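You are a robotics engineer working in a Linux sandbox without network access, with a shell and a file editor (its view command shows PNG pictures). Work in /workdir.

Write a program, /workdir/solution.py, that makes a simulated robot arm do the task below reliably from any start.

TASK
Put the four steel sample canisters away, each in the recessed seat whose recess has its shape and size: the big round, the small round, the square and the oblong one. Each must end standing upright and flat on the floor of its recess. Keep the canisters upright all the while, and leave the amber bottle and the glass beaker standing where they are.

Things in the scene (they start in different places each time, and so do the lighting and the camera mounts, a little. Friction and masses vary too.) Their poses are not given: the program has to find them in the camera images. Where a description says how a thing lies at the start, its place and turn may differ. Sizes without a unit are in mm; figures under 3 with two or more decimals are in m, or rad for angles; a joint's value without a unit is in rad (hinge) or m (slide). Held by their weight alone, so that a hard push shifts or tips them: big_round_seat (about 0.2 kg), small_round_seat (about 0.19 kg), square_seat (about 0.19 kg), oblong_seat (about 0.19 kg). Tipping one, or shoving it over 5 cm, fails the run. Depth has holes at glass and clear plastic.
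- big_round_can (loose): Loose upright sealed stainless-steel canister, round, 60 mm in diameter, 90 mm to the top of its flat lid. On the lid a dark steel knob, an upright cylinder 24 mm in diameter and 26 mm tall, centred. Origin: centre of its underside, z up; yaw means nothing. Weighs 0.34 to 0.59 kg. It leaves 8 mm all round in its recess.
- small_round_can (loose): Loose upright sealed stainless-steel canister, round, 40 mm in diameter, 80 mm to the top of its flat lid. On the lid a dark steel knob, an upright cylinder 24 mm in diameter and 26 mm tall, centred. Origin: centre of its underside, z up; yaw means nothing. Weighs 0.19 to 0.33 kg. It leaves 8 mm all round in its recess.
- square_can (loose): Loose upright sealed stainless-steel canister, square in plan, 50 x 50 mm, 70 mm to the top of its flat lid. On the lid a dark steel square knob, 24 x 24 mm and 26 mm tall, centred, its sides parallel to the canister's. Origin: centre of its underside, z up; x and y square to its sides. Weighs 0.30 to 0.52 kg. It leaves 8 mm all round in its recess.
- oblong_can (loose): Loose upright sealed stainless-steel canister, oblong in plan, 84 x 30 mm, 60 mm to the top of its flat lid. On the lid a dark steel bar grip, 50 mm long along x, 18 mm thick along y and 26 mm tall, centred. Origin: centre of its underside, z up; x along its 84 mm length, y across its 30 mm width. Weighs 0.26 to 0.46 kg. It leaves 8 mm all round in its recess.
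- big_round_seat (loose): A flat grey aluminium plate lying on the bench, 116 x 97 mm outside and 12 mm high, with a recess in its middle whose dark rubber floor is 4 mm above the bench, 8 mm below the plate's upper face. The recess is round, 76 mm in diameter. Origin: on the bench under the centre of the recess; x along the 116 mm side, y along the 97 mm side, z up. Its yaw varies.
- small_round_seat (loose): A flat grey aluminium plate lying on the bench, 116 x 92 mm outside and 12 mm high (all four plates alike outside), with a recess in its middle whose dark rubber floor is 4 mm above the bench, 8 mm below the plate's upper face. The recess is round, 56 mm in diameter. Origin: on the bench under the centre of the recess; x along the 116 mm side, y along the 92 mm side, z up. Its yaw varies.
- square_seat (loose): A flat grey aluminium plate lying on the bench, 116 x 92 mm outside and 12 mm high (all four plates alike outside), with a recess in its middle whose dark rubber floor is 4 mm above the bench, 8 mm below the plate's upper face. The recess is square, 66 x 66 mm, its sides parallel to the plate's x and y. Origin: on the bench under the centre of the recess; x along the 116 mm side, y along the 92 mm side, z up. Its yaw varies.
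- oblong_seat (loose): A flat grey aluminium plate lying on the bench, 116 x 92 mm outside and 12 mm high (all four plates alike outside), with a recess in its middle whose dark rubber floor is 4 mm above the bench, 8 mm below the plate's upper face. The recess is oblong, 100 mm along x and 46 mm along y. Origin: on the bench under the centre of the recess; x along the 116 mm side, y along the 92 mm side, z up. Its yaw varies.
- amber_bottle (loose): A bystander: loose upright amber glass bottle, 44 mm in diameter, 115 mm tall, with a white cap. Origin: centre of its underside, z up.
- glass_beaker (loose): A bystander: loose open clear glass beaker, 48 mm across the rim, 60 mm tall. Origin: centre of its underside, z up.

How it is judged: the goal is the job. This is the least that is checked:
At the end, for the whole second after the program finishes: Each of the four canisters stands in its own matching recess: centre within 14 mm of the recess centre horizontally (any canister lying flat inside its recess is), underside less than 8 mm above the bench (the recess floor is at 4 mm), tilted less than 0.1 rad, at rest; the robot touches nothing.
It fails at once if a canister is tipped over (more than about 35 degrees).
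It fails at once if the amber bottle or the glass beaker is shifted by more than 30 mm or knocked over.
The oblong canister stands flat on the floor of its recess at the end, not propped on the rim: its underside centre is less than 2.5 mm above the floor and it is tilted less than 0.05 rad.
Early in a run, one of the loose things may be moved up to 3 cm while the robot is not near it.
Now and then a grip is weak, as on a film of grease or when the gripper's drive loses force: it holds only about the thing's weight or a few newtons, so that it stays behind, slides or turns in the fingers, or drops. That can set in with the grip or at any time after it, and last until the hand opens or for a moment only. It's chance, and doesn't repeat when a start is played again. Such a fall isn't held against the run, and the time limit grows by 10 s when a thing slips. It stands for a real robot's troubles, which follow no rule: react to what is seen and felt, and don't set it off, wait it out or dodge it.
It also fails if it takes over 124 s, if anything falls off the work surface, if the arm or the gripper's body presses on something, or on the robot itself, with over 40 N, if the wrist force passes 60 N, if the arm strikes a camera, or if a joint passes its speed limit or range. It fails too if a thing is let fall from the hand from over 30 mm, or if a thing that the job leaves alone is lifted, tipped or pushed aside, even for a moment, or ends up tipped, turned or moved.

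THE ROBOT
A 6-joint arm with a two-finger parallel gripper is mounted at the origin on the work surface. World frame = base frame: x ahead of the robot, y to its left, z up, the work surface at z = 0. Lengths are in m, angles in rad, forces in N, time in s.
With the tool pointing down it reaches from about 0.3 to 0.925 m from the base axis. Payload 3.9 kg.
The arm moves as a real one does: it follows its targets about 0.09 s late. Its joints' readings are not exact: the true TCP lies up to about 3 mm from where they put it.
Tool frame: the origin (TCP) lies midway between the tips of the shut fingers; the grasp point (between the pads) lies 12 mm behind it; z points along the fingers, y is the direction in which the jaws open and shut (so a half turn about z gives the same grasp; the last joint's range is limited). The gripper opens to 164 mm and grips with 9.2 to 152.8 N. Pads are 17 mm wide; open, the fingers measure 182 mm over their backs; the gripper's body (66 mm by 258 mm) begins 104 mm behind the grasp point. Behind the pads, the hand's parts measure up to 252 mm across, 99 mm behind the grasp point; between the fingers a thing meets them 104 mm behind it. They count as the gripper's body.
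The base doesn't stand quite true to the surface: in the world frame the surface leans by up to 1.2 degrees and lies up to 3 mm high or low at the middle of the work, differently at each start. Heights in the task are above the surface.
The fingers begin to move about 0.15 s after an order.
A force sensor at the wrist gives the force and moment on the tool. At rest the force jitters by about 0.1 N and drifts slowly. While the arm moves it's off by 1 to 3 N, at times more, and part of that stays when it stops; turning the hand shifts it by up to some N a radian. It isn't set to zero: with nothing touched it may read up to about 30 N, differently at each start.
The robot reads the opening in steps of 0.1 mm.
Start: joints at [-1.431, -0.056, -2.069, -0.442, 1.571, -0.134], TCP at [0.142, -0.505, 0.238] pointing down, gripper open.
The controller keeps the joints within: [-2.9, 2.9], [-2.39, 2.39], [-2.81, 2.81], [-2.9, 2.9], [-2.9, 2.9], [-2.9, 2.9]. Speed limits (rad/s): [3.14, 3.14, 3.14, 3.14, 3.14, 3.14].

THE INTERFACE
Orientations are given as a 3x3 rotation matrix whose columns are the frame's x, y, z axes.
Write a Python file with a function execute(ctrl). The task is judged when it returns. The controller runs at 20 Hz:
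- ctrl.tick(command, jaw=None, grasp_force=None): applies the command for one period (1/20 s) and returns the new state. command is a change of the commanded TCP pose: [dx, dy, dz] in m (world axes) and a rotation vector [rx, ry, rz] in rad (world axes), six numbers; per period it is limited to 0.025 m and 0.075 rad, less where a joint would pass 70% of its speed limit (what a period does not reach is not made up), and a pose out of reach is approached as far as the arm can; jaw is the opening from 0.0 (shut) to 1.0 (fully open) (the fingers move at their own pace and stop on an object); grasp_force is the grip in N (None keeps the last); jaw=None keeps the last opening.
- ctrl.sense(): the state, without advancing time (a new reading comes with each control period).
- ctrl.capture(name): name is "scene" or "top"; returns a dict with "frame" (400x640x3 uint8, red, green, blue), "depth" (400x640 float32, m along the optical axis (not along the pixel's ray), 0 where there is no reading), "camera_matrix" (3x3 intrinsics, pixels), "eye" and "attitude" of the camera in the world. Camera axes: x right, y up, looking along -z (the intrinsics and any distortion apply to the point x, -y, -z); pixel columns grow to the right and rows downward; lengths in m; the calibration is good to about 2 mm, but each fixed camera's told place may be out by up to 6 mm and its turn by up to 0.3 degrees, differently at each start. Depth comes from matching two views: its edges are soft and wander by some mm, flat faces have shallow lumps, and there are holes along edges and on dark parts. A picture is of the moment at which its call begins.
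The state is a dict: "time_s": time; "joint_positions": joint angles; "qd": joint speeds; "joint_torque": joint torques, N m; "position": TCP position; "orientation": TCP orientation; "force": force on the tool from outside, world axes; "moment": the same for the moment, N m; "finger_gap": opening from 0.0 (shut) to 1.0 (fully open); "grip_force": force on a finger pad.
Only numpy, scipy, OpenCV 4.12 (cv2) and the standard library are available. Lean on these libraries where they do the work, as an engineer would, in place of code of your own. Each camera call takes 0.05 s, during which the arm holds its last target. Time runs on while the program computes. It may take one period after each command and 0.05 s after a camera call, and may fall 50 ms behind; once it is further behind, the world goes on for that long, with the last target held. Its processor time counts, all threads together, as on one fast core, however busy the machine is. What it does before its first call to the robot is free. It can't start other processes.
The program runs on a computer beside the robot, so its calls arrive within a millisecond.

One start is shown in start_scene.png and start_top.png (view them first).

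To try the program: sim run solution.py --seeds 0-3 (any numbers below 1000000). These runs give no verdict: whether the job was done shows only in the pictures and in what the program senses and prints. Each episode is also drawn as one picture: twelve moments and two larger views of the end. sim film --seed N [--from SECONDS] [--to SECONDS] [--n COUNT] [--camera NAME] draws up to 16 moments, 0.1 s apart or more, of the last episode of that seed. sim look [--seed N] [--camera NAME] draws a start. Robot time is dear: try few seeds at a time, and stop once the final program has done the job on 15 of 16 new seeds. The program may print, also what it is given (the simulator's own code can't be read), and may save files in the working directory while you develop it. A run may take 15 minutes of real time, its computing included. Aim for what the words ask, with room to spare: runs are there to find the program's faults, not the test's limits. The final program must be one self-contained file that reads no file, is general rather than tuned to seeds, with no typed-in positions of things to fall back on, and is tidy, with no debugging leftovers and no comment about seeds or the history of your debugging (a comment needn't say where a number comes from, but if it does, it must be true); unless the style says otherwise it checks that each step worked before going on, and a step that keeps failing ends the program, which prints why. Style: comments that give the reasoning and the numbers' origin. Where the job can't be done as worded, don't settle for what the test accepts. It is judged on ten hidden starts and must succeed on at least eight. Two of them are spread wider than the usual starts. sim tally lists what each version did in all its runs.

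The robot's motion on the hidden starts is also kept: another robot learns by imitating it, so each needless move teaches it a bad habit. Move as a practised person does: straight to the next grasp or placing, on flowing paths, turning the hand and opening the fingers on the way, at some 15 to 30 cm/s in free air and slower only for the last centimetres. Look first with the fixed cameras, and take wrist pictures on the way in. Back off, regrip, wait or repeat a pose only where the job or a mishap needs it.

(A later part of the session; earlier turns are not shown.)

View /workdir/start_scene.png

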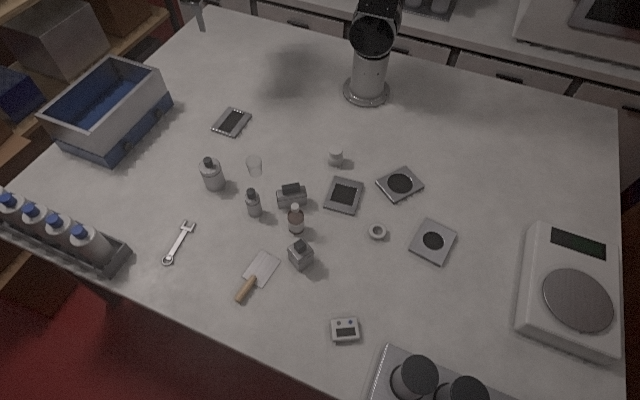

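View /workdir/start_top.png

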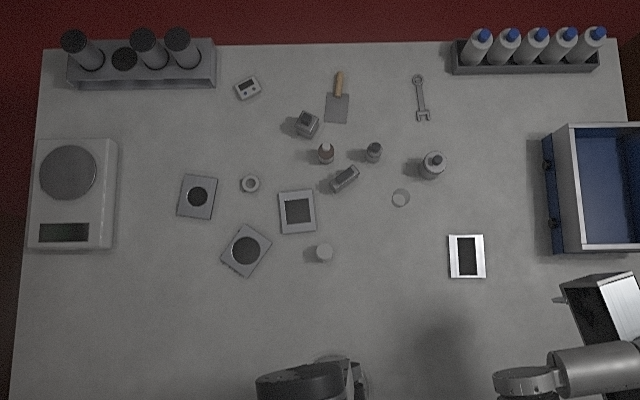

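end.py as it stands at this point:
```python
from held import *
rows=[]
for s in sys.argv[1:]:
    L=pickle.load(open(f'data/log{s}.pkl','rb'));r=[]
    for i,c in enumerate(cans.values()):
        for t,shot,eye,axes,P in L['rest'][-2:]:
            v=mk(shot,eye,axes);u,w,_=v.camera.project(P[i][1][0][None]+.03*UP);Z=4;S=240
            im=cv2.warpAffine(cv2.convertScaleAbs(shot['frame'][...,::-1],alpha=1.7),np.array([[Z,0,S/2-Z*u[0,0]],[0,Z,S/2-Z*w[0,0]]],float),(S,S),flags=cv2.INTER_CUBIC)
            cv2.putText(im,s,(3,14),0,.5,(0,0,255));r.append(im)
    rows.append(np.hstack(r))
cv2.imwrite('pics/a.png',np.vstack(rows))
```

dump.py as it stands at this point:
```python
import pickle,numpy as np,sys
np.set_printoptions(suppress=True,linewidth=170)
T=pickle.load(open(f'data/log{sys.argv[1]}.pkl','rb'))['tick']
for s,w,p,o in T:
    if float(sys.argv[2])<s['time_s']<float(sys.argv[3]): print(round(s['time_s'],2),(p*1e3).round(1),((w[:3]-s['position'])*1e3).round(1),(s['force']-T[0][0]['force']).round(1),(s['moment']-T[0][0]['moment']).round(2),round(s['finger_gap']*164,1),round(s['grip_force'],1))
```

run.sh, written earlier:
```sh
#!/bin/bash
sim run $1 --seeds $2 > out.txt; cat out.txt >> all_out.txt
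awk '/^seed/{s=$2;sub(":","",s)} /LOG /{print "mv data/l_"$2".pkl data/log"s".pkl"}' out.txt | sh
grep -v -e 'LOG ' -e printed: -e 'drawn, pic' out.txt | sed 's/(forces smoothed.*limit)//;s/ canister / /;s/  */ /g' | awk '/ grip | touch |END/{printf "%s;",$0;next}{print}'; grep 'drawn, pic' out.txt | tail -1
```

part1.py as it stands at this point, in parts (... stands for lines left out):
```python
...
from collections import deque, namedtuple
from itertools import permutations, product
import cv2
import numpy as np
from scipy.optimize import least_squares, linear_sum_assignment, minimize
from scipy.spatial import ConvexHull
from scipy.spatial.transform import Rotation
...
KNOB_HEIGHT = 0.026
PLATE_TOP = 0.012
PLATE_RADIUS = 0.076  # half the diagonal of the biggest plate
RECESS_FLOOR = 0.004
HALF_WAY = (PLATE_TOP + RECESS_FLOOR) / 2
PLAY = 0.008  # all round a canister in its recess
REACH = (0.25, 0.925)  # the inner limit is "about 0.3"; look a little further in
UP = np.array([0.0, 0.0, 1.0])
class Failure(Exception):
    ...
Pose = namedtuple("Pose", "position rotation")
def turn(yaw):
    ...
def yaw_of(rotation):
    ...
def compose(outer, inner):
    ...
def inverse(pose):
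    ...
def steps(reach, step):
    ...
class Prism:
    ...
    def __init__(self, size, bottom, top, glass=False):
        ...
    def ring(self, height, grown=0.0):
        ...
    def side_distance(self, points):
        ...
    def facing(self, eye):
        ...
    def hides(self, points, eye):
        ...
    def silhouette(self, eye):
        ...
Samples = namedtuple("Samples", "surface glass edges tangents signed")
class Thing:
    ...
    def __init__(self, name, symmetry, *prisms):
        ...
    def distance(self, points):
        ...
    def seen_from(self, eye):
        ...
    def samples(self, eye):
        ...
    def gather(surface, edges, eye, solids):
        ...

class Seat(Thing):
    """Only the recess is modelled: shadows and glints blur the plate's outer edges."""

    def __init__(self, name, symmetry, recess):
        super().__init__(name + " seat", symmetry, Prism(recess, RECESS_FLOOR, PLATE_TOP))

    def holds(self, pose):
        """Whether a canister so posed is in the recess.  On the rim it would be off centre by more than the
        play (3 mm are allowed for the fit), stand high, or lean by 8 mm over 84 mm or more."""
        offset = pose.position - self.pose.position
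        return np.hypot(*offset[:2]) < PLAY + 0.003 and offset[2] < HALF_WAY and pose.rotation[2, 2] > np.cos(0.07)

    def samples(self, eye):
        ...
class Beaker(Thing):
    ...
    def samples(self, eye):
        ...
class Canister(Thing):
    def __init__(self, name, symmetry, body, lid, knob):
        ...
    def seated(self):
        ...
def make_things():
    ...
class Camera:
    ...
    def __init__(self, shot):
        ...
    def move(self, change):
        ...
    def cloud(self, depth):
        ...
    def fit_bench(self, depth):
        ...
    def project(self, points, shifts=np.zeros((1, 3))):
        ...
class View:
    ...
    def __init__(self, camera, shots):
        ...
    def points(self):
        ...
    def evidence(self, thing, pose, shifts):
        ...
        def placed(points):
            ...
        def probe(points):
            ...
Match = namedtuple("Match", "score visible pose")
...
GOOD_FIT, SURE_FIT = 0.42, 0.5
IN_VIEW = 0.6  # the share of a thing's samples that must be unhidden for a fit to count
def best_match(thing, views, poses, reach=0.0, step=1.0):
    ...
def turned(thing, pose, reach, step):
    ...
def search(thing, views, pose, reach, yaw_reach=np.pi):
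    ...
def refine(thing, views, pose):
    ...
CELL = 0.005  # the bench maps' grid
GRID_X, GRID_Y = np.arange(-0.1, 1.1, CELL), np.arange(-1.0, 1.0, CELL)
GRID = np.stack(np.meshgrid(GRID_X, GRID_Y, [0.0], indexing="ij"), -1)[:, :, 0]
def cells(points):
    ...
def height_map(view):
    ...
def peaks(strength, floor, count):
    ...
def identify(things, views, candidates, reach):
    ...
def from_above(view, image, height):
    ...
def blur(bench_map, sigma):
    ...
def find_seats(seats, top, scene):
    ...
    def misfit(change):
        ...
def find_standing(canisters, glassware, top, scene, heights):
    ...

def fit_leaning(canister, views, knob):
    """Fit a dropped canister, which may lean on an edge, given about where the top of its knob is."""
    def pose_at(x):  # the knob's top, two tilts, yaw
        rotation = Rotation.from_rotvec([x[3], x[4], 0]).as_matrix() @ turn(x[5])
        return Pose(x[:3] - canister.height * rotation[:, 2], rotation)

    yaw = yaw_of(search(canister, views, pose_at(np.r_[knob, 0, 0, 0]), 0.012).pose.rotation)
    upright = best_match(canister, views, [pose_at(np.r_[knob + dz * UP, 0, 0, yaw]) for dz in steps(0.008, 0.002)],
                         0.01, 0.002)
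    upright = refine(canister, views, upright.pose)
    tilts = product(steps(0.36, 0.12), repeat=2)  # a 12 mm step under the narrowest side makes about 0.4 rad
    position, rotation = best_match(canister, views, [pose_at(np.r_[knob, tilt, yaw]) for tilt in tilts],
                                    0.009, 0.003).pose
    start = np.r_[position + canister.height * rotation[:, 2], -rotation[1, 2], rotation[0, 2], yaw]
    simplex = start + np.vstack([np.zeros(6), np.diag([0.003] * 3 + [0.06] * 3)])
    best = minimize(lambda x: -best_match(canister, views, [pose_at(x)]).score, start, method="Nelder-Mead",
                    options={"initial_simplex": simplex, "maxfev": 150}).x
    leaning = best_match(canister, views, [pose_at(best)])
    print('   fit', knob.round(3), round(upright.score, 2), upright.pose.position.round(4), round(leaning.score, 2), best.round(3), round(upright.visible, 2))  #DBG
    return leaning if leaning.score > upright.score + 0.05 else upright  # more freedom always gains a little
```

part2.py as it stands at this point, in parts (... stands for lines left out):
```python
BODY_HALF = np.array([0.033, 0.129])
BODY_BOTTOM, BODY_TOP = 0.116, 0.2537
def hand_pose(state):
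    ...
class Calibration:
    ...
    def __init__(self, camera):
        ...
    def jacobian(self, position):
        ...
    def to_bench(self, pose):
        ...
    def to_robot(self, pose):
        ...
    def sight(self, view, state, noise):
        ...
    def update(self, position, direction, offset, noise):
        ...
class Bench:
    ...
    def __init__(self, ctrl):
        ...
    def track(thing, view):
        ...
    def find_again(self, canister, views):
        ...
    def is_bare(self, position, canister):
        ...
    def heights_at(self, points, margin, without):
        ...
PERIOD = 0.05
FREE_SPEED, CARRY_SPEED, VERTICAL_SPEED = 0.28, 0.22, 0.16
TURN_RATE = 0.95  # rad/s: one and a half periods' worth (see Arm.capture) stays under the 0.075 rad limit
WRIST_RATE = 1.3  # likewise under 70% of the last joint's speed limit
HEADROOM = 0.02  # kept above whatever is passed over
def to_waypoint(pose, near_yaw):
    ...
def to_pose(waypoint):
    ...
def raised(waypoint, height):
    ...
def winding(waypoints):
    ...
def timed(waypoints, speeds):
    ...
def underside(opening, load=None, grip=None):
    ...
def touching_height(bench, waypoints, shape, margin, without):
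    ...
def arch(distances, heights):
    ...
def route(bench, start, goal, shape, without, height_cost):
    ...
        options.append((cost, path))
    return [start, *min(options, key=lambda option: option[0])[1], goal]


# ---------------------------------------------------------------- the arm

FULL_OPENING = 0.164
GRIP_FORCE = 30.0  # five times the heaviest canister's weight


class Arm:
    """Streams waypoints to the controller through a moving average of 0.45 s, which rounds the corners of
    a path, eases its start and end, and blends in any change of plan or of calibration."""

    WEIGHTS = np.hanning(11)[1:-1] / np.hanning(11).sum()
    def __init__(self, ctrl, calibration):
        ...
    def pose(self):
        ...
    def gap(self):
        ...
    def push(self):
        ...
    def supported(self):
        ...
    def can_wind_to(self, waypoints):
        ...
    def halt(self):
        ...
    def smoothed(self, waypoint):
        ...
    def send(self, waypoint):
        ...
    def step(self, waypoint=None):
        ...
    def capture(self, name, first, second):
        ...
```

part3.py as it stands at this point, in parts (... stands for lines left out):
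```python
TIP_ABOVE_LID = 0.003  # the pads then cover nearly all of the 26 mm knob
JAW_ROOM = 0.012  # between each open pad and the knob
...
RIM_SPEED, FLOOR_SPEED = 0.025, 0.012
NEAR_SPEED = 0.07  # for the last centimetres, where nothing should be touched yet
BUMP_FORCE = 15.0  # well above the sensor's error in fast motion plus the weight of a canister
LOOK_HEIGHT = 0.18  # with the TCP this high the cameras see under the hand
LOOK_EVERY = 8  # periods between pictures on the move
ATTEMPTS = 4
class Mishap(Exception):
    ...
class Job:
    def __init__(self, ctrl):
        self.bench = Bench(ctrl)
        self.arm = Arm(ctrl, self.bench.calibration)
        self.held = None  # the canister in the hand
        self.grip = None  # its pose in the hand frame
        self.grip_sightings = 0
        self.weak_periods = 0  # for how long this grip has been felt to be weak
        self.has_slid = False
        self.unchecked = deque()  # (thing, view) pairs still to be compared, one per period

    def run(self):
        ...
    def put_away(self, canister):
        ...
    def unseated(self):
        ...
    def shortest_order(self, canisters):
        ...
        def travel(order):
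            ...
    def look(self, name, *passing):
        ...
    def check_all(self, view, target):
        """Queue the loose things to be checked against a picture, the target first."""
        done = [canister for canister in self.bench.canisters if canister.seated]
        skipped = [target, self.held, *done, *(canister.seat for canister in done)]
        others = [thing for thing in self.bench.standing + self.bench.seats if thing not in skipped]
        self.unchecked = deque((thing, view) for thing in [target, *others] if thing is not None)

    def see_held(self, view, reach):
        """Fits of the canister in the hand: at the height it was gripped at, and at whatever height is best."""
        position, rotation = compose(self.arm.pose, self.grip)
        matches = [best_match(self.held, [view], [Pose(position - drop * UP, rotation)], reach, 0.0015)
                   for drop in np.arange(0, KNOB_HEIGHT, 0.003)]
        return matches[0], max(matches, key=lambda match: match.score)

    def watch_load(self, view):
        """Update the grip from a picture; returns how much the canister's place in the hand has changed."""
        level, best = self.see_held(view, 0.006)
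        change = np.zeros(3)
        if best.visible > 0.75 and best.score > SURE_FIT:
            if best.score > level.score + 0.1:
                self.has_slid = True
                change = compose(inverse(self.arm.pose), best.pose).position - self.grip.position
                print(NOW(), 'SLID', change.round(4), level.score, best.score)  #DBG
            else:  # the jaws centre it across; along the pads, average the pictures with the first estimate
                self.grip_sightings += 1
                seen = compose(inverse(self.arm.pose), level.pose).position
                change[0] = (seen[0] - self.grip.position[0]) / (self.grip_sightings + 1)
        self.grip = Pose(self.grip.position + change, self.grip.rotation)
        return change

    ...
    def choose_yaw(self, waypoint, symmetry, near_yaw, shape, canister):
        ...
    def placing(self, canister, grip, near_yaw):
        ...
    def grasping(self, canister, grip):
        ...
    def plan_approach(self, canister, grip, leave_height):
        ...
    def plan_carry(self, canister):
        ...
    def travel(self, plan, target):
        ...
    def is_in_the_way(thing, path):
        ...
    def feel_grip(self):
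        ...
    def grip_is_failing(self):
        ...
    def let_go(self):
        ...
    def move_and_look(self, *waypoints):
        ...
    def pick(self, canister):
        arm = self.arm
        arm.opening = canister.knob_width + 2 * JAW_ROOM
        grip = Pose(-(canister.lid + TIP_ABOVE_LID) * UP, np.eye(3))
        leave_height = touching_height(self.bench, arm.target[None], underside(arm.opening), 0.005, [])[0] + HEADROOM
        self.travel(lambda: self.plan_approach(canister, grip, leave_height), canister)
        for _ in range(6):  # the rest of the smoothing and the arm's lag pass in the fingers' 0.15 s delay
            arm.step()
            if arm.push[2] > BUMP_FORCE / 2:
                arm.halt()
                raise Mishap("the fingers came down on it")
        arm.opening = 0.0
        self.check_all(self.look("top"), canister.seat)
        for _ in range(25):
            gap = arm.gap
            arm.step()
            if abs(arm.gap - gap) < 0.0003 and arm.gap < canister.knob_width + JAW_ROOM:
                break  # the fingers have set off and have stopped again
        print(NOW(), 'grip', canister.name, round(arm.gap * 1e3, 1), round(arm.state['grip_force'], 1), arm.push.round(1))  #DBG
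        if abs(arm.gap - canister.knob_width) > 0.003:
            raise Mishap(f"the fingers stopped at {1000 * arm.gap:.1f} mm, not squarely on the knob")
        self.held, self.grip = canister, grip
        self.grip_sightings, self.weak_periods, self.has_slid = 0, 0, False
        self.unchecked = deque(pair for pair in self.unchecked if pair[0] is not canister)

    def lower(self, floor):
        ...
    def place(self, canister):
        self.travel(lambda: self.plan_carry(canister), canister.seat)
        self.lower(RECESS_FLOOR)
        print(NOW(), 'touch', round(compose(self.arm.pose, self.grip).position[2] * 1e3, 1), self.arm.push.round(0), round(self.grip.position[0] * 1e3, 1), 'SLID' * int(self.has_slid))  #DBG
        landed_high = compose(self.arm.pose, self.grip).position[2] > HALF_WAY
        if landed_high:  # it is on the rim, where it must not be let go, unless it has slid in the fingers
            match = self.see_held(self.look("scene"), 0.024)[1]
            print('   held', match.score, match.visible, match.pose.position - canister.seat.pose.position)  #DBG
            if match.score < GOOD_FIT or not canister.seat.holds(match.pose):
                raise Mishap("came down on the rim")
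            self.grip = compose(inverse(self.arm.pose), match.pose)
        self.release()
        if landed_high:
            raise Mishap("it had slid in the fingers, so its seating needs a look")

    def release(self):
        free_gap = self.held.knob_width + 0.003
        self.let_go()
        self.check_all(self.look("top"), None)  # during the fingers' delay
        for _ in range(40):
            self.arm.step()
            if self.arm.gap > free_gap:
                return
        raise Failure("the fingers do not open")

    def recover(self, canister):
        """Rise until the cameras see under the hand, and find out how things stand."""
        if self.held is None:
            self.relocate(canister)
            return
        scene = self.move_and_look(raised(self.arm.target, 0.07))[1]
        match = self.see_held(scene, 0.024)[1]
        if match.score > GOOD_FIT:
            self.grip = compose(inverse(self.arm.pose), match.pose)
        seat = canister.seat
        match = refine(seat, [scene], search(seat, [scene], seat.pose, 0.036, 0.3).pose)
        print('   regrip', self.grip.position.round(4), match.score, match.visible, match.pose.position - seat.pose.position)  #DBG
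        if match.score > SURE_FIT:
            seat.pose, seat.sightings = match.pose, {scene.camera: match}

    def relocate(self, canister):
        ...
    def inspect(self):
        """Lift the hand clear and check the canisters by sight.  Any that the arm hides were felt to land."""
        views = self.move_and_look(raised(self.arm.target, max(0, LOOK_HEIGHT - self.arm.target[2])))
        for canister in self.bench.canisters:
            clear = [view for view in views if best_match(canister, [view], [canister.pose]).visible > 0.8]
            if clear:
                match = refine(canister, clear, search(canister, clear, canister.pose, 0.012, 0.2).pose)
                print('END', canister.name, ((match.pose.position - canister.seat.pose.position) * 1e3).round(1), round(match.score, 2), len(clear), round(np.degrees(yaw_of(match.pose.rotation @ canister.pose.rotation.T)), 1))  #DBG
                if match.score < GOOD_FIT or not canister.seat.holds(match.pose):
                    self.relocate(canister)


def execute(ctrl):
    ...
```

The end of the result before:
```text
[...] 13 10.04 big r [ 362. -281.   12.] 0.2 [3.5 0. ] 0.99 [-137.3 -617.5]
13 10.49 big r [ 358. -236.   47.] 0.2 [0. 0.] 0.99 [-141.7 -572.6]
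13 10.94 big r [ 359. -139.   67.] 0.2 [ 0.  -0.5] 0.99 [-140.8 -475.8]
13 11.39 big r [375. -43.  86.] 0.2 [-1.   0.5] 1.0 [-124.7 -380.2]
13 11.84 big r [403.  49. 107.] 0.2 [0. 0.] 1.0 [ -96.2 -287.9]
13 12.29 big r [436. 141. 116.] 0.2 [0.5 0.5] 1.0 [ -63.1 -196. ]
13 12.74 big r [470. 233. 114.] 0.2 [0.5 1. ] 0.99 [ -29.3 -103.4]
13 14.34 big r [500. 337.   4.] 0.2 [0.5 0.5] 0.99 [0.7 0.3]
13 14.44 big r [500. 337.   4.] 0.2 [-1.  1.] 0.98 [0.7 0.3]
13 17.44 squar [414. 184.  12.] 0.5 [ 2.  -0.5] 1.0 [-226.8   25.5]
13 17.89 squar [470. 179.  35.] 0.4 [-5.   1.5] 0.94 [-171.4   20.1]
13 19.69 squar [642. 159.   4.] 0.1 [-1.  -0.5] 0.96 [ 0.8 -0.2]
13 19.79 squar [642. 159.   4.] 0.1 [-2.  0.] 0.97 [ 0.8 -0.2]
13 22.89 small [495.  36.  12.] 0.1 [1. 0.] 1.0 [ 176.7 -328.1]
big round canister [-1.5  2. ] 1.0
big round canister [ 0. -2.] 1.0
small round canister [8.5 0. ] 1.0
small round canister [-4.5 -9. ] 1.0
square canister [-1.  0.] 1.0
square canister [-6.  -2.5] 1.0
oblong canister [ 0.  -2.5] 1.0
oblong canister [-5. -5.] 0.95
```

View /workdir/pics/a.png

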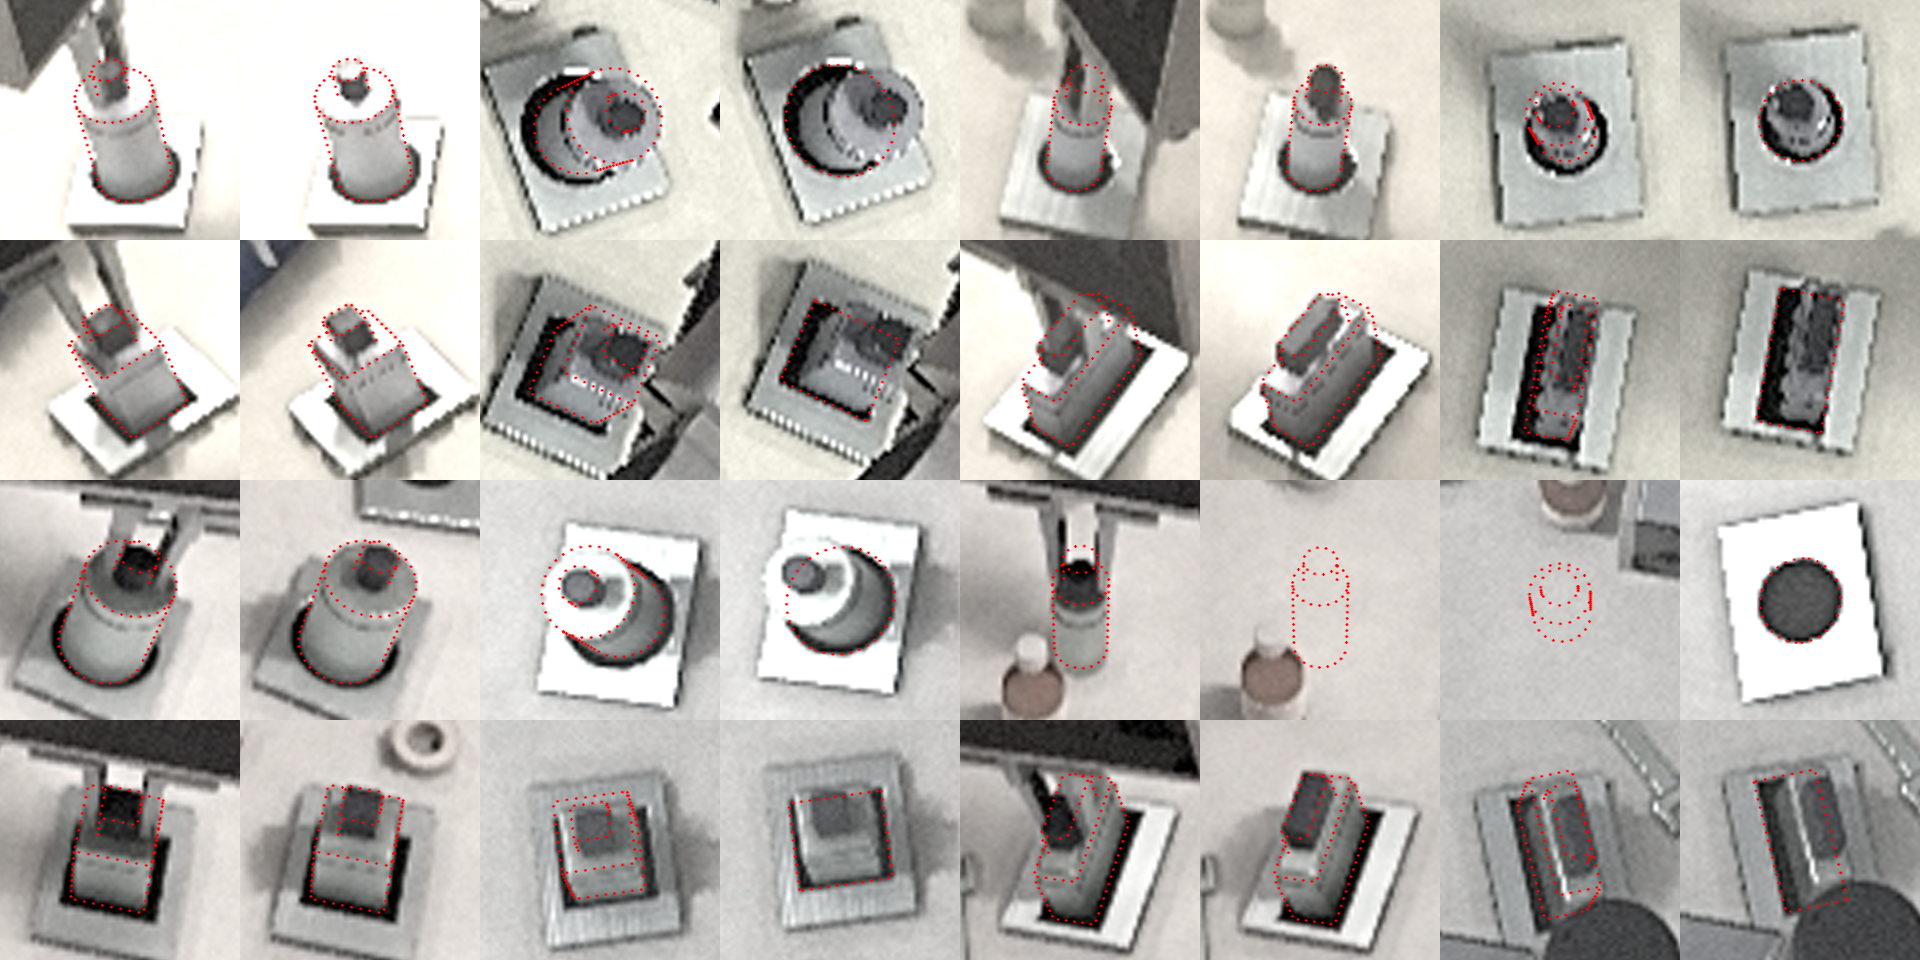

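```bash
cd /workdir; python3 - <<'E'
def rep(s,a,b):
    assert a in s,a
    return s.replace(a,b)
s=open('part1.py').read()
a=s.index('    yaw = yaw_of(search(canister');b=s.index('    tilts = product')
s=s[:a]+'''    # Upright, its height is taken from the depth alone (a seam below the lid misleads the edges), and
    # is snapped to the bench, a recess floor or a plate if it is near one of those.
    foot = knob - canister.height * UP
    level = min((0, RECESS_FLOOR, PLATE_TOP), key=lambda height: abs(height - foot[2]))
    if foot[2] < level + 0.003:
        foot[2] = level
    upright = refine(canister, views, search(canister, views, Pose(foot, np.eye(3)), 0.016).pose)
    yaw = yaw_of(upright.pose.rotation)
'''+s[b:]
s=rep(s,"""    return leaning if leaning.score > upright.score + 0.05 else upright  # more freedom always gains a little
""","""    leans = np.hypot(*best[3:5]) > 0.07 and leaning.pose.position[2] > 0
    return leaning if leans and leaning.score > upright.score + 0.04 else upright  # freedom alone gains a little
""")
s=rep(s,"""    def holds(self, pose):
""","""    def off_centre(self, position):
        \"\"\"How much of the play a canister centred at this position would use up.\"\"\"
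        offset = ((position - self.pose.position) @ self.pose.rotation)[:2]
        return np.hypot(*offset) if self.symmetry == 0 else np.abs(offset).max()

    def holds(self, pose):
""")
s=rep(s,"""        offset = pose.position - self.pose.position
        return np.hypot(*offset[:2]) < PLAY + 0.003 and offset[2] < HALF_WAY and pose.rotation[2, 2] > np.cos(0.07)
""","""        return (self.off_centre(pose.position) < PLAY + 0.003 and pose.position[2] < HALF_WAY
                and pose.rotation[2, 2] > np.cos(0.07))
""")
open('part1.py','w').write(s)
s=open('part2.py').read()
s=rep(s,"GRIP_FORCE = 30.0  # five times","GRIP_FORCE = 40.0  # seven times")
open('part2.py','w').write(s)
s=open('part3.py').read()
s=rep(s,"""            raise Mishap(f"the fingers stopped at {1000 * arm.gap:.1f} mm, not squarely on the knob")
""","""            gap = arm.gap
            self.open_fingers(max(gap, canister.knob_width))
            raise Mishap(f"the fingers stopped at {1000 * gap:.1f} mm, not squarely on the knob")
""")
a=s.index('    def release');b=s.index('    def recover')
s=s[:a]+'''    def release(self):
        width = self.held.knob_width
        self.let_go()
        self.open_fingers(width)

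    def open_fingers(self, width):
        """Open the fingers round something of this width, and wait until they have come off it."""
        self.arm.opening = width + 2 * JAW_ROOM
        self.check_all(self.look("top"), None)  # during the fingers' delay
        for _ in range(40):
            self.arm.step()
            if self.arm.gap > width + 0.003:
                return
        raise Failure("the fingers do not open")

'''+s[b:]
s=rep(s,"""            if match.score < GOOD_FIT or not canister.seat.holds(match.pose):
                raise Mishap("came down on the rim")
            self.grip = compose(inverse(self.arm.pose), match.pose)
""","""            if (match.score < GOOD_FIT or match.pose.position[2] > HALF_WAY
                    or canister.seat.off_centre(match.pose.position) > PLAY - 0.002):
                raise Mishap("came down on the rim")
""")
open('part3.py','w').write(s)
E
cat > inj.py <<'E'

# ---- fault injection (test copy only)
_place, _pick, _feel = Job.place, Job.pick, Job.feel_grip
def pick(self, c):
    D = self.__dict__.setdefault('done', set()); f = FAULTS[c.name[:3]]
    if f == 'miss' and c not in D:
        D.add(c); c.pose = Pose(c.pose.position + [0.016, 0.012, 0], c.pose.rotation); print('INJ miss')
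    _pick(self, c)
def place(self, c):
    f = FAULTS[c.name[:3]]; self.fault = None
    if c not in self.done:
        self.done.add(c); self.fault = f; self.n = 0; print('INJ', f)
        if f in ('rim', 'lean', 'leanx'):
            true = c.seat.pose; c.seat.pose = Pose(true.position + true.rotation @ ([0.013, 0, 0] if f == 'leanx' else [0, 0.013, 0]), true.rotation)
        if f in ('lean', 'leanx'):
            self.travel(lambda: self.plan_carry(c), c.seat); self.lower(RECESS_FLOOR); self.release(); c.seat.pose = true
            raise Mishap('injected lean')
    _place(self, c)
def feel(self):
    self.n += 1
    if self.fault == 'drop' and self.n == 16: self.arm.opening = self.held.knob_width + 0.003
    if self.fault == 'drop' and self.n == 19: self.arm.opening = 0
    _feel(self)
    if self.fault == 'weak' and self.n > 18: self.weak_periods = 3; self.has_slid = True
Job.place, Job.pick, Job.feel_grip = place, pick, feel
E
mk(){ cat part1.py part2.py part3.py dbg.py > dev.py; cat dev.py inj.py > exp.py; echo "FAULTS=dict(zip(['big','sma','squ','obl'],'$1'.split()))" >> exp.py; }; declare -f mk > mk.sh
mk "weak rim miss leanx"; ./run.sh exp.py 1; mk "drop lean drop rim"; ./run.sh exp.py 7;  python3 end.py 1 7
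```

View /workdir/pics/a.png

```text
seed 1: ran (44.12 s, 1.02 s of it while the program computed)
 peaks : {'wrist_N': 34.98, 'joint_speed': 0.44}
 4.53 grip big round 23.2 40.0 [0.5 0.3 0.3]; INJ weak
 big round canister: slipped out of the fingers
 at 5.08
 fit [0.492 0.02 0.116] 0.57 [0.4849 0.0176 0. ] 0.59 [ 0.487 0.018 0.115 -0.006 0.03 -0.004] 0.53
 8.0 grip big round 23.2 40.0 [0.2 0.7 0.3]; 11.4 touch 4.0 [-1. -0. 5.] 1.1 ; 14.45 grip oblong 17.8 39.4 [-0.7 0.1 1.3]; INJ leanx
 oblong canister: injected lean
 at 17.75
 fit [ 0.673 -0.043 0.095] 0.62 [ 0.6706 -0.0459 0.012 ] 0.65 [ 0.667 -0.047 0.097 0.011 -0.112 -0.254] 0.49
 20.87 grip oblong 18.1 38.0 [-0.3 -0.2 0.8]; 21.87 touch 11.8 [ 2. -0. 8.] -0.0 ; held 0.6500937721946023 0.7279411764705882 [ 0.00044354 -0.00069477 0.0115161 ]
 oblong canister: came down on the rim
 at 21.92
 regrip [ 0.0019 -0.001 -0.066 ] 0.7612632751464844 0.8571428571428571 [-0.0005 0.0025 0. ]
 23.92 touch 10.4 [ 0. -1. 8.] 1.9 ; held 0.663177490234375 0.7426470588235294 [0.0000437 0.00055135 0.0101396 ]
 oblong canister: came down on the rim
 at 23.97
 regrip [-0.0015 -0.0005 -0.069 ] 0.8034655013174381 0.7571428571428571 [ 0.001 -0.002 0. ]
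 26.12 touch 7.5 [ 0. -1. 6.] -1.5 ; INJ miss
 square canister: ran into something
 at 28.12
 fit [0.647 0.186 0.098] 0.55 [0.6451 0.1867 0. ] 0.56 [ 0.645 0.186 0.099 0.005 -0.007 -0.46 ] 0.76
 31.07 grip square 23.8 40.0 [0.7 0.1 0.3]; 34.62 touch 4.9 [-4. 4. 13.] -1.0 ; 37.02 grip small round 23.2 39.8 [ 0.2 -0.1 0.4]; INJ rim
 38.97 touch 11.2 [ 0. 1. 11.] 1.0 ; held 0.5592760848999023 1.0 [-0.00013882 -0.00323096 0.01084589]
 small round canister: came down on the rim
 at 39.02
 regrip [ 0.0025 0.0003 -0.083 ] 0.7407558865017361 1.0 [ 0. -0.0145 0. ]
 41.52 touch 4.5 [-0. 4. 12.] 2.5 ; END big round [-0.3 0.1 4. ] 0.61 2 0.0; END small round [-0.9 -1.1 4.5] 0.65 1 -0.0; END square [-1.5 -3.2 4.9] 0.6 2 0.0; END oblong [ 5.8 -2.2 7.5] 0.58 2 -0.9; All four canisters are seated.
1 run
seed 1 drawn, picture: /workdir/pics/film_51_1.png
seed 7: ran (20.9 s, 0.5 s of it while the program computed)
 peaks : {'wrist_N': 24.38, 'joint_speed': 0.5}
 3.1 grip big round 23.2 40.0 [-0.5 0. 1.2]; INJ drop
 big round canister: slipped out of the fingers
 at 4.4
 fit [ 0.353 -0.253 0.113] 0.65 [ 0.3452 -0.2566 0. ] 0.67 [ 0.346 -0.256 0.118 -0.003 -0.006 0.024] 0.52
 6.05 MOVED oblong seat [22.5 7. 0. ] -0.0 0.16 0.68 1.0
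 6.85 grip big round 23.2 40.0 [ 0.2 -0.4 0.5]; 10.5 touch 3.4 [0. 0. 5.] -0.7 ; 13.65 grip small round 23.2 40.0 [-0.2 -0.1 1. ]; INJ lean
 small round canister: injected lean
 at 16.05
 Stopped: the small round is not standing anywhere near where it was lost
1 run
seed 7 drawn, picture: /workdir/pics/film_52_7.png
```

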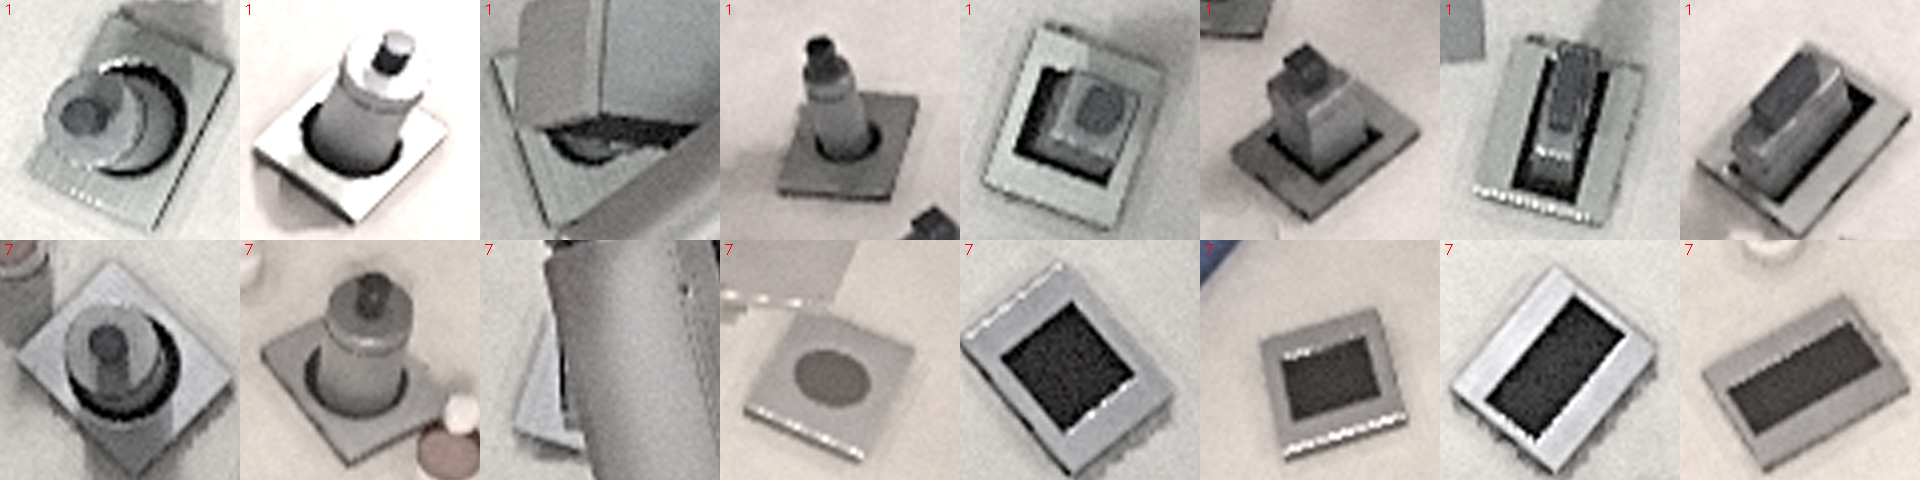

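```bash
cd /workdir; python3 dump.py 1 4.3 5.4; python3 - <<'E'
def rep(s,a,b):
    assert a in s,a
    return s.replace(a,b)
s=open('part1.py').read()
s=rep(s,"""    leans = np.hypot(*best[3:5]) > 0.07 and leaning.pose.position[2] > 0
    return leaning if leans and leaning.score > upright.score + 0.04 else upright  # freedom alone gains a little
""","""    # More freedom alone gains a little, so leaning must fit clearly better, unless upright would mean
    # floating above its own recess.
    floating = foot[2] > RECESS_FLOOR and canister.seat.off_centre(upright.pose.position) < 2 * PLAY
    leans = np.hypot(*best[3:5]) > LEAN and leaning.pose.position[2] > 0
    return leaning if leans and leaning.score > upright.score + (0 if floating else 0.04) else upright
""")
s=rep(s,"np.cos(0.07))","np.cos(LEAN))")
s=rep(s,"stand high, or lean by 8 mm over 84 mm or more.","stand high, or lean.")
s=rep(s,"REACH = (","LEAN = 0.07  # under the least tilt of a canister propped on a rim: 8 mm over 84 mm\nREACH = (")
open('part1.py','w').write(s)
s=open('part3.py').read()
a=s.index('    def see_held');b=s.index('    def watch_load')
s=s[:a]+'''    def see_held(self, view, reach, pitch=0.0):
        """Fits of the canister in the hand, swung by pitch about the jaws' axis: at the height it is thought
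        to hang at, and at whatever height fits best."""
        swing = Pose(np.zeros(3), Rotation.from_rotvec([0, pitch, 0]).as_matrix())
        position, rotation = compose(compose(self.arm.pose, swing), self.grip)
        matches = [best_match(self.held, [view], [Pose(position - drop * UP, rotation)], reach, 0.0015)
                   for drop in np.arange(0, KNOB_HEIGHT, 0.003)]
        return matches[0], max(matches, key=lambda match: match.score)

    def measure_grip(self, view):
        """Measure afresh how the canister hangs: first where, then whether it has clearly turned."""
        match = self.see_held(view, 0.024)[1]
        if match.score > GOOD_FIT:
            self.grip = compose(inverse(self.arm.pose), match.pose)
            swung = max((self.see_held(view, 0.012, pitch)[1] for pitch in steps(0.24, 0.06)),
                        key=lambda fit: fit.score)
            print('   pitch', match.score, swung.score, Rotation.from_matrix(self.arm.pose.rotation.T @ swung.pose.rotation).as_rotvec().round(2))  #DBG
            if swung.score > match.score + 0.02:
                self.grip = compose(inverse(self.arm.pose), swung.pose)
        self.has_slid = True

'''+s[b:]
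s=rep(s,'''        match = self.see_held(scene, 0.024)[1]
        if match.score > GOOD_FIT:
            self.grip = compose(inverse(self.arm.pose), match.pose)
        seat =''','''        self.measure_grip(scene)
        seat =''')
s=rep(s,'''        landed_high = compose(self.arm.pose, self.grip).position[2] > HALF_WAY
''','''        # Sound landings were measured within 2 mm of the floor's height; the rim is 8 mm higher.
        landed_high = self.arm.pose.position[2] - canister.lid - TIP_ABOVE_LID > HALF_WAY
''')
s=rep(s,'''            if (match.score < GOOD_FIT or match.pose.position[2] > HALF_WAY
                    or canister.seat.off_centre(match.pose.position) > PLAY - 0.002):
''','''            centred = match.score > GOOD_FIT and canister.seat.off_centre(match.pose.position) < PLAY - 0.003
            # Being centred is enough once the seat too has been measured again; before, it must also look low.
            if not (centred and (self.remeasured or match.pose.position[2] < HALF_WAY)):
''')
s=rep(s,"        self.has_slid = True\n\n","\n")
s=rep(s,"            seat.pose, seat.sightings = match.pose, {scene.camera: match}\n","            seat.pose, seat.sightings = match.pose, {scene.camera: match}\n            self.remeasured = True\n")
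s=rep(s,"        self.has_slid = False\n","        self.has_slid = False\n        self.remeasured = False  # grip and seat have been measured again after a mishap\n")
s=rep(s,"self.has_slid = 0, 0, False","self.has_slid, self.remeasured = 0, 0, False, False")
open('part3.py','w').write(s)
E
. ./mk.sh; mk "weak drop rim leanx"; ./run.sh exp.py 1; mk "rim weak lean drop"; ./run.sh exp.py 7;  python3 end.py 1 7
```

View /workdir/pics/a.png

```text
4.33 [495.6  36.1  93.6] [-0.2  0.4 -0.6] [0.2 0.4 0.1] [-0.02  0.02 -0.18] 38.7 0.0
4.38 [495.6  36.1  93.6] [-0.2  0.4 -0.6] [0.3 0.5 0.1] [-0.01  0.02 -0.16] 31.8 0.0
4.42 [495.7  36.2  93.6] [-0.2  0.3 -0.6] [1.1 4.1 1.9] [ 0.77 -0.22 -0.19] 24.6 0.8
4.47 [495.6  36.1  93.5] [-0.1  0.4 -0.5] [0.4 0.7 0.3] [-0.02 -0.04 -0.17] 23.2 40.0
4.53 [495.6  36.1  93.5] [-0.1  0.4 -0.5] [ 0.7  0.8 -0.1] [-0.02 -0.03 -0.17] 23.2 40.0
4.58 [495.6  36.1  93.5] [-0.1  0.4 -0.4] [ 0.8  0.6 -0.1] [-0.04 -0.06 -0.17] 23.2 40.0
4.62 [495.6  36.1  93.5] [-0.1  0.4  0. ] [ 0.6  0.6 -0.1] [ 0.   -0.05 -0.17] 23.2 40.0
4.67 [495.5  36.2  93.5] [-0.   0.3  1.1] [ 1.6  0.6 -0.9] [ 0.14 -0.28 -0.19] 23.5 25.4
4.72 [494.7  36.2  93.6] [0.8 0.3 3. ] [ 0.5  0.3 -2.9] [-0.   -0.06 -0.17] 23.5 23.4
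4.78 [494.   36.3  94.5] [1.5 0.2 5.1] [ 0.   0.5 -3.6] [ 0.06  0.01 -0.18] 23.5 23.2
4.83 [494.   36.2  96.9] [1.6 0.2 6.6] [ 0.1  0.8 -3.7] [-0.01  0.06 -0.16] 23.5 23.2
4.88 [494.3  36.2 100.5] [1.3 0.4 7.5] [ 0.3  0.2 -2.8] [-0.1   0.09 -0.17] 23.3 23.2
4.92 [494.5  36.3 105. ] [0.4 1.7 9.8] [ 0.1 -0.5 -4.1] [-0.18  0.03 -0.16] 23.2 23.2
5.03 [494.4  37.6 113.9] [-1.8  4.5  6.2] [ 1.3 -2.1 -2.2] [-0.32 -0.12 -0.16] 21.9 23.0
5.08 [493.6  39.6 118. ] [-3.7  7.5  4.7] [ 0.9 -0.8  1. ] [-0.16 -0.1  -0.16] 8.6 0.0
5.12 [491.5  43.6 121.3] [-5.  10.   3.1] [-0.2 -1.6  0. ] [-0.18  0.11 -0.17] 3.0 0.0
5.17 [489.3  49.3 124.3] [-6.6 11.7  1.7] [ 1.  -1.5  1.4] [-0.14 -0.06 -0.17] 1.1 0.0
5.22 [486.1  56.2 126.4] [-6.9 11.8  1.8] [0.9 1.1 0.6] [-0.03 -0.02 -0.18] 0.4 0.0
5.28 [482.2  63.3 128.2] [-5.9 10.3  3.4] [ 0.3  0.5 -1.1] [ 0.07  0.05 -0.17] 3.6 0.0
5.33 [478.6  69.7 130.6] [-4.1  7.7  5.8] [-1.6  1.5 -0.7] [ 0.14  0.12 -0.17] 9.7 0.0
5.38 [475.3  74.6 133.9] [-1.8  4.9  8.8] [-1.3  1.7 -2.7] [ 0.15  0.15 -0.18] 16.6 0.0
seed 1: ran (44.9 s, 1.65 s of it while the program computed)
 peaks : {'wrist_N': 20.28, 'joint_speed': 0.31}
 5.12 grip big round 23.2 40.0 [0.2 0.2 0.1]; INJ weak
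 big round canister: the grip was failing, so it was set down; at 8.57
 fit [0.396 0.237 0.114] 0.56 [0.3909 0.2357 0. ] 0.58 [ 0.392 0.234 0.115 0.013 0.009 -0.05 ] 0.51
 11.47 grip big round 23.2 40.0 [ 0.4 -0.1 0.1]; 13.78 touch 4.3 [-2. -1. 8.] -1.3 ; 16.82 grip oblong 17.8 39.5 [-0.3 0.1 1. ]; INJ leanx
 oblong canister: injected lean
 at 20.12
 fit [ 0.675 -0.042 0.097] 0.64 [ 0.6712 -0.0466 0.012 ] 0.64 [ 0.672 -0.045 0.098 -0.032 -0. -0.299] 0.49
 23.14 grip oblong 17.8 39.0 [-0.2 0.3 0.5]; 24.14 touch 11.8 [1. 0. 7.] -0.0 ; held 0.6369521861173668 0.7205882352941176 [-0.00107524 0.00074249 0.01151491]
 oblong canister: came down on the rim
 at 24.19
 pitch 0.5680326573988971 0.6008706410725911 [-0. -0.12 -0. ]
 regrip [ 0.0036 -0.0014 -0.0683] 0.7771886189778646 0.8142857142857143 [-0.001 0.0005 0. ]
 26.6 touch 3.9 [-6. 3. 12.] 3.6 ; held 0.6325688774203077 0.5955882352941176 [ 0.00097494 -0.0004207 0.0040539 ]
 oblong canister: it had slid in the fingers, so its seating needs a look
 at 26.9
 fit [ 0.667 -0.04 0.09 ] 0.64 [ 0.6633 -0.0423 0.004 ] 0.64 [ 0.662 -0.046 0.092 0.091 -0.008 -0.324] 0.52
 30.54 grip square 23.8 40.0 [ 0.7 -0.4 1.1]; INJ rim
 33.64 touch 12.3 [-3. 2. 16.] -0.6 ; held 0.5707329138001399 0.9571428571428572 [-0.00134662 -0.00279386 0.01211288]
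 square canister: came down on the rim
 at 33.69
 pitch 0.5059138625415404 0.5100485342520255 [ 0. 0.06 -0. ]
 regrip [-0.0033 -0.0013 -0.073 ] 0.6289828515821888 0.9393939393939394 [-0.0055 -0.012 0. ]
 36.2 touch 4.8 [-4. 4. 13.] -3.3 ; 38.6 grip small round 23.3 39.8 [ 0.1 -0.1 0.1]; INJ drop
 small round canister: slipped out of the fingers
 at 39.9
 Stopped: the small round is not standing anywhere near where it was lost
1 run
seed 1 drawn, picture: /workdir/pics/film_53_1.png
seed 7: ran (35.16 s, 1.06 s of it while the program computed)
 peaks : {'wrist_N': 14.49, 'joint_speed': 0.5}
 3.4 grip big round 23.2 40.0 [-0.1 -0.1 1.2]; INJ rim
 7.05 touch 11.9 [-4. -3. 12.] -1.0 ; held 0.5512439397376353 0.9548872180451128 [0.00174536 0.00127032 0.01189795]
 big round canister: came down on the rim
 at 7.1
 pitch 0.5213251554048979 0.5213251554048979 [ 0. -0. -0.]
 regrip [-0.001 0. -0.093] 0.698823471069336 0.847457627118644 [-0.0015 -0.016 0. ]
 9.5 touch 4.2 [-0. -0. 6.] -1.0 ; 10.55 MOVED oblong seat [24. 6.5 0. ] -0.0 0.16 0.71 1.0
 12.65 grip small round 23.2 40.0 [-0.1 0.1 0.5]; INJ weak
 15.6 touch 4.6 [-2. -1. 5.] 1.8 SLID; 19.0 grip oblong 17.8 40.0 [ 0.1 -0.2 0.7]; INJ drop
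 oblong canister: slipped out of the fingers
 at 19.55
 fit [0.611 0.153 0.089] 0.64 [0.609 0.1328 0.004 ] 0.52 [ 0.61 0.147 0.091 -0.348 -0.004 -1.327] 0.42
 22.52 grip oblong 17.8 40.0 [ 0.1 -0. 1.7]; 25.07 touch 8.4 [-10. 5. 21.] 0.0 ; held 0.650615535370291 0.5367647058823529 [ 0.00004022 -0.00046916 -0.0036103 ]
 oblong canister: it had slid in the fingers, so its seating needs a look
 at 25.42
 fit [ 0.633 -0.146 0.089] 0.62 [ 0.6286 -0.1542 0.004 ] 0.62 [ 0.63 -0.148 0.089 -0.091 0.029 -0.615] 0.51
 29.25 grip square 23.8 39.6 [ 0.1 -0.4 1.2]; INJ lean
 square canister: injected lean
 at 32.2
 fit [ 0.565 -0.43 0.098] 0.47 [ 0.5648 -0.4354 0.004 ] 0.5 [ 0.571 -0.44 0.09 0.111 0.175 0.683] 0.74
 END big round [-2.2 0.6 4.2] 0.59 2 -0.0; END small round [-2.4 0.8 4.6] 0.58 2 -0.0; END square [9.8 4.6 4. ] 0.56 1 1.7; END oblong [1.2 2.1 4. ] 0.59 2 0.0; All four canisters are seated.
1 run
seed 7 drawn, picture: /workdir/pics/film_54_7.png
```

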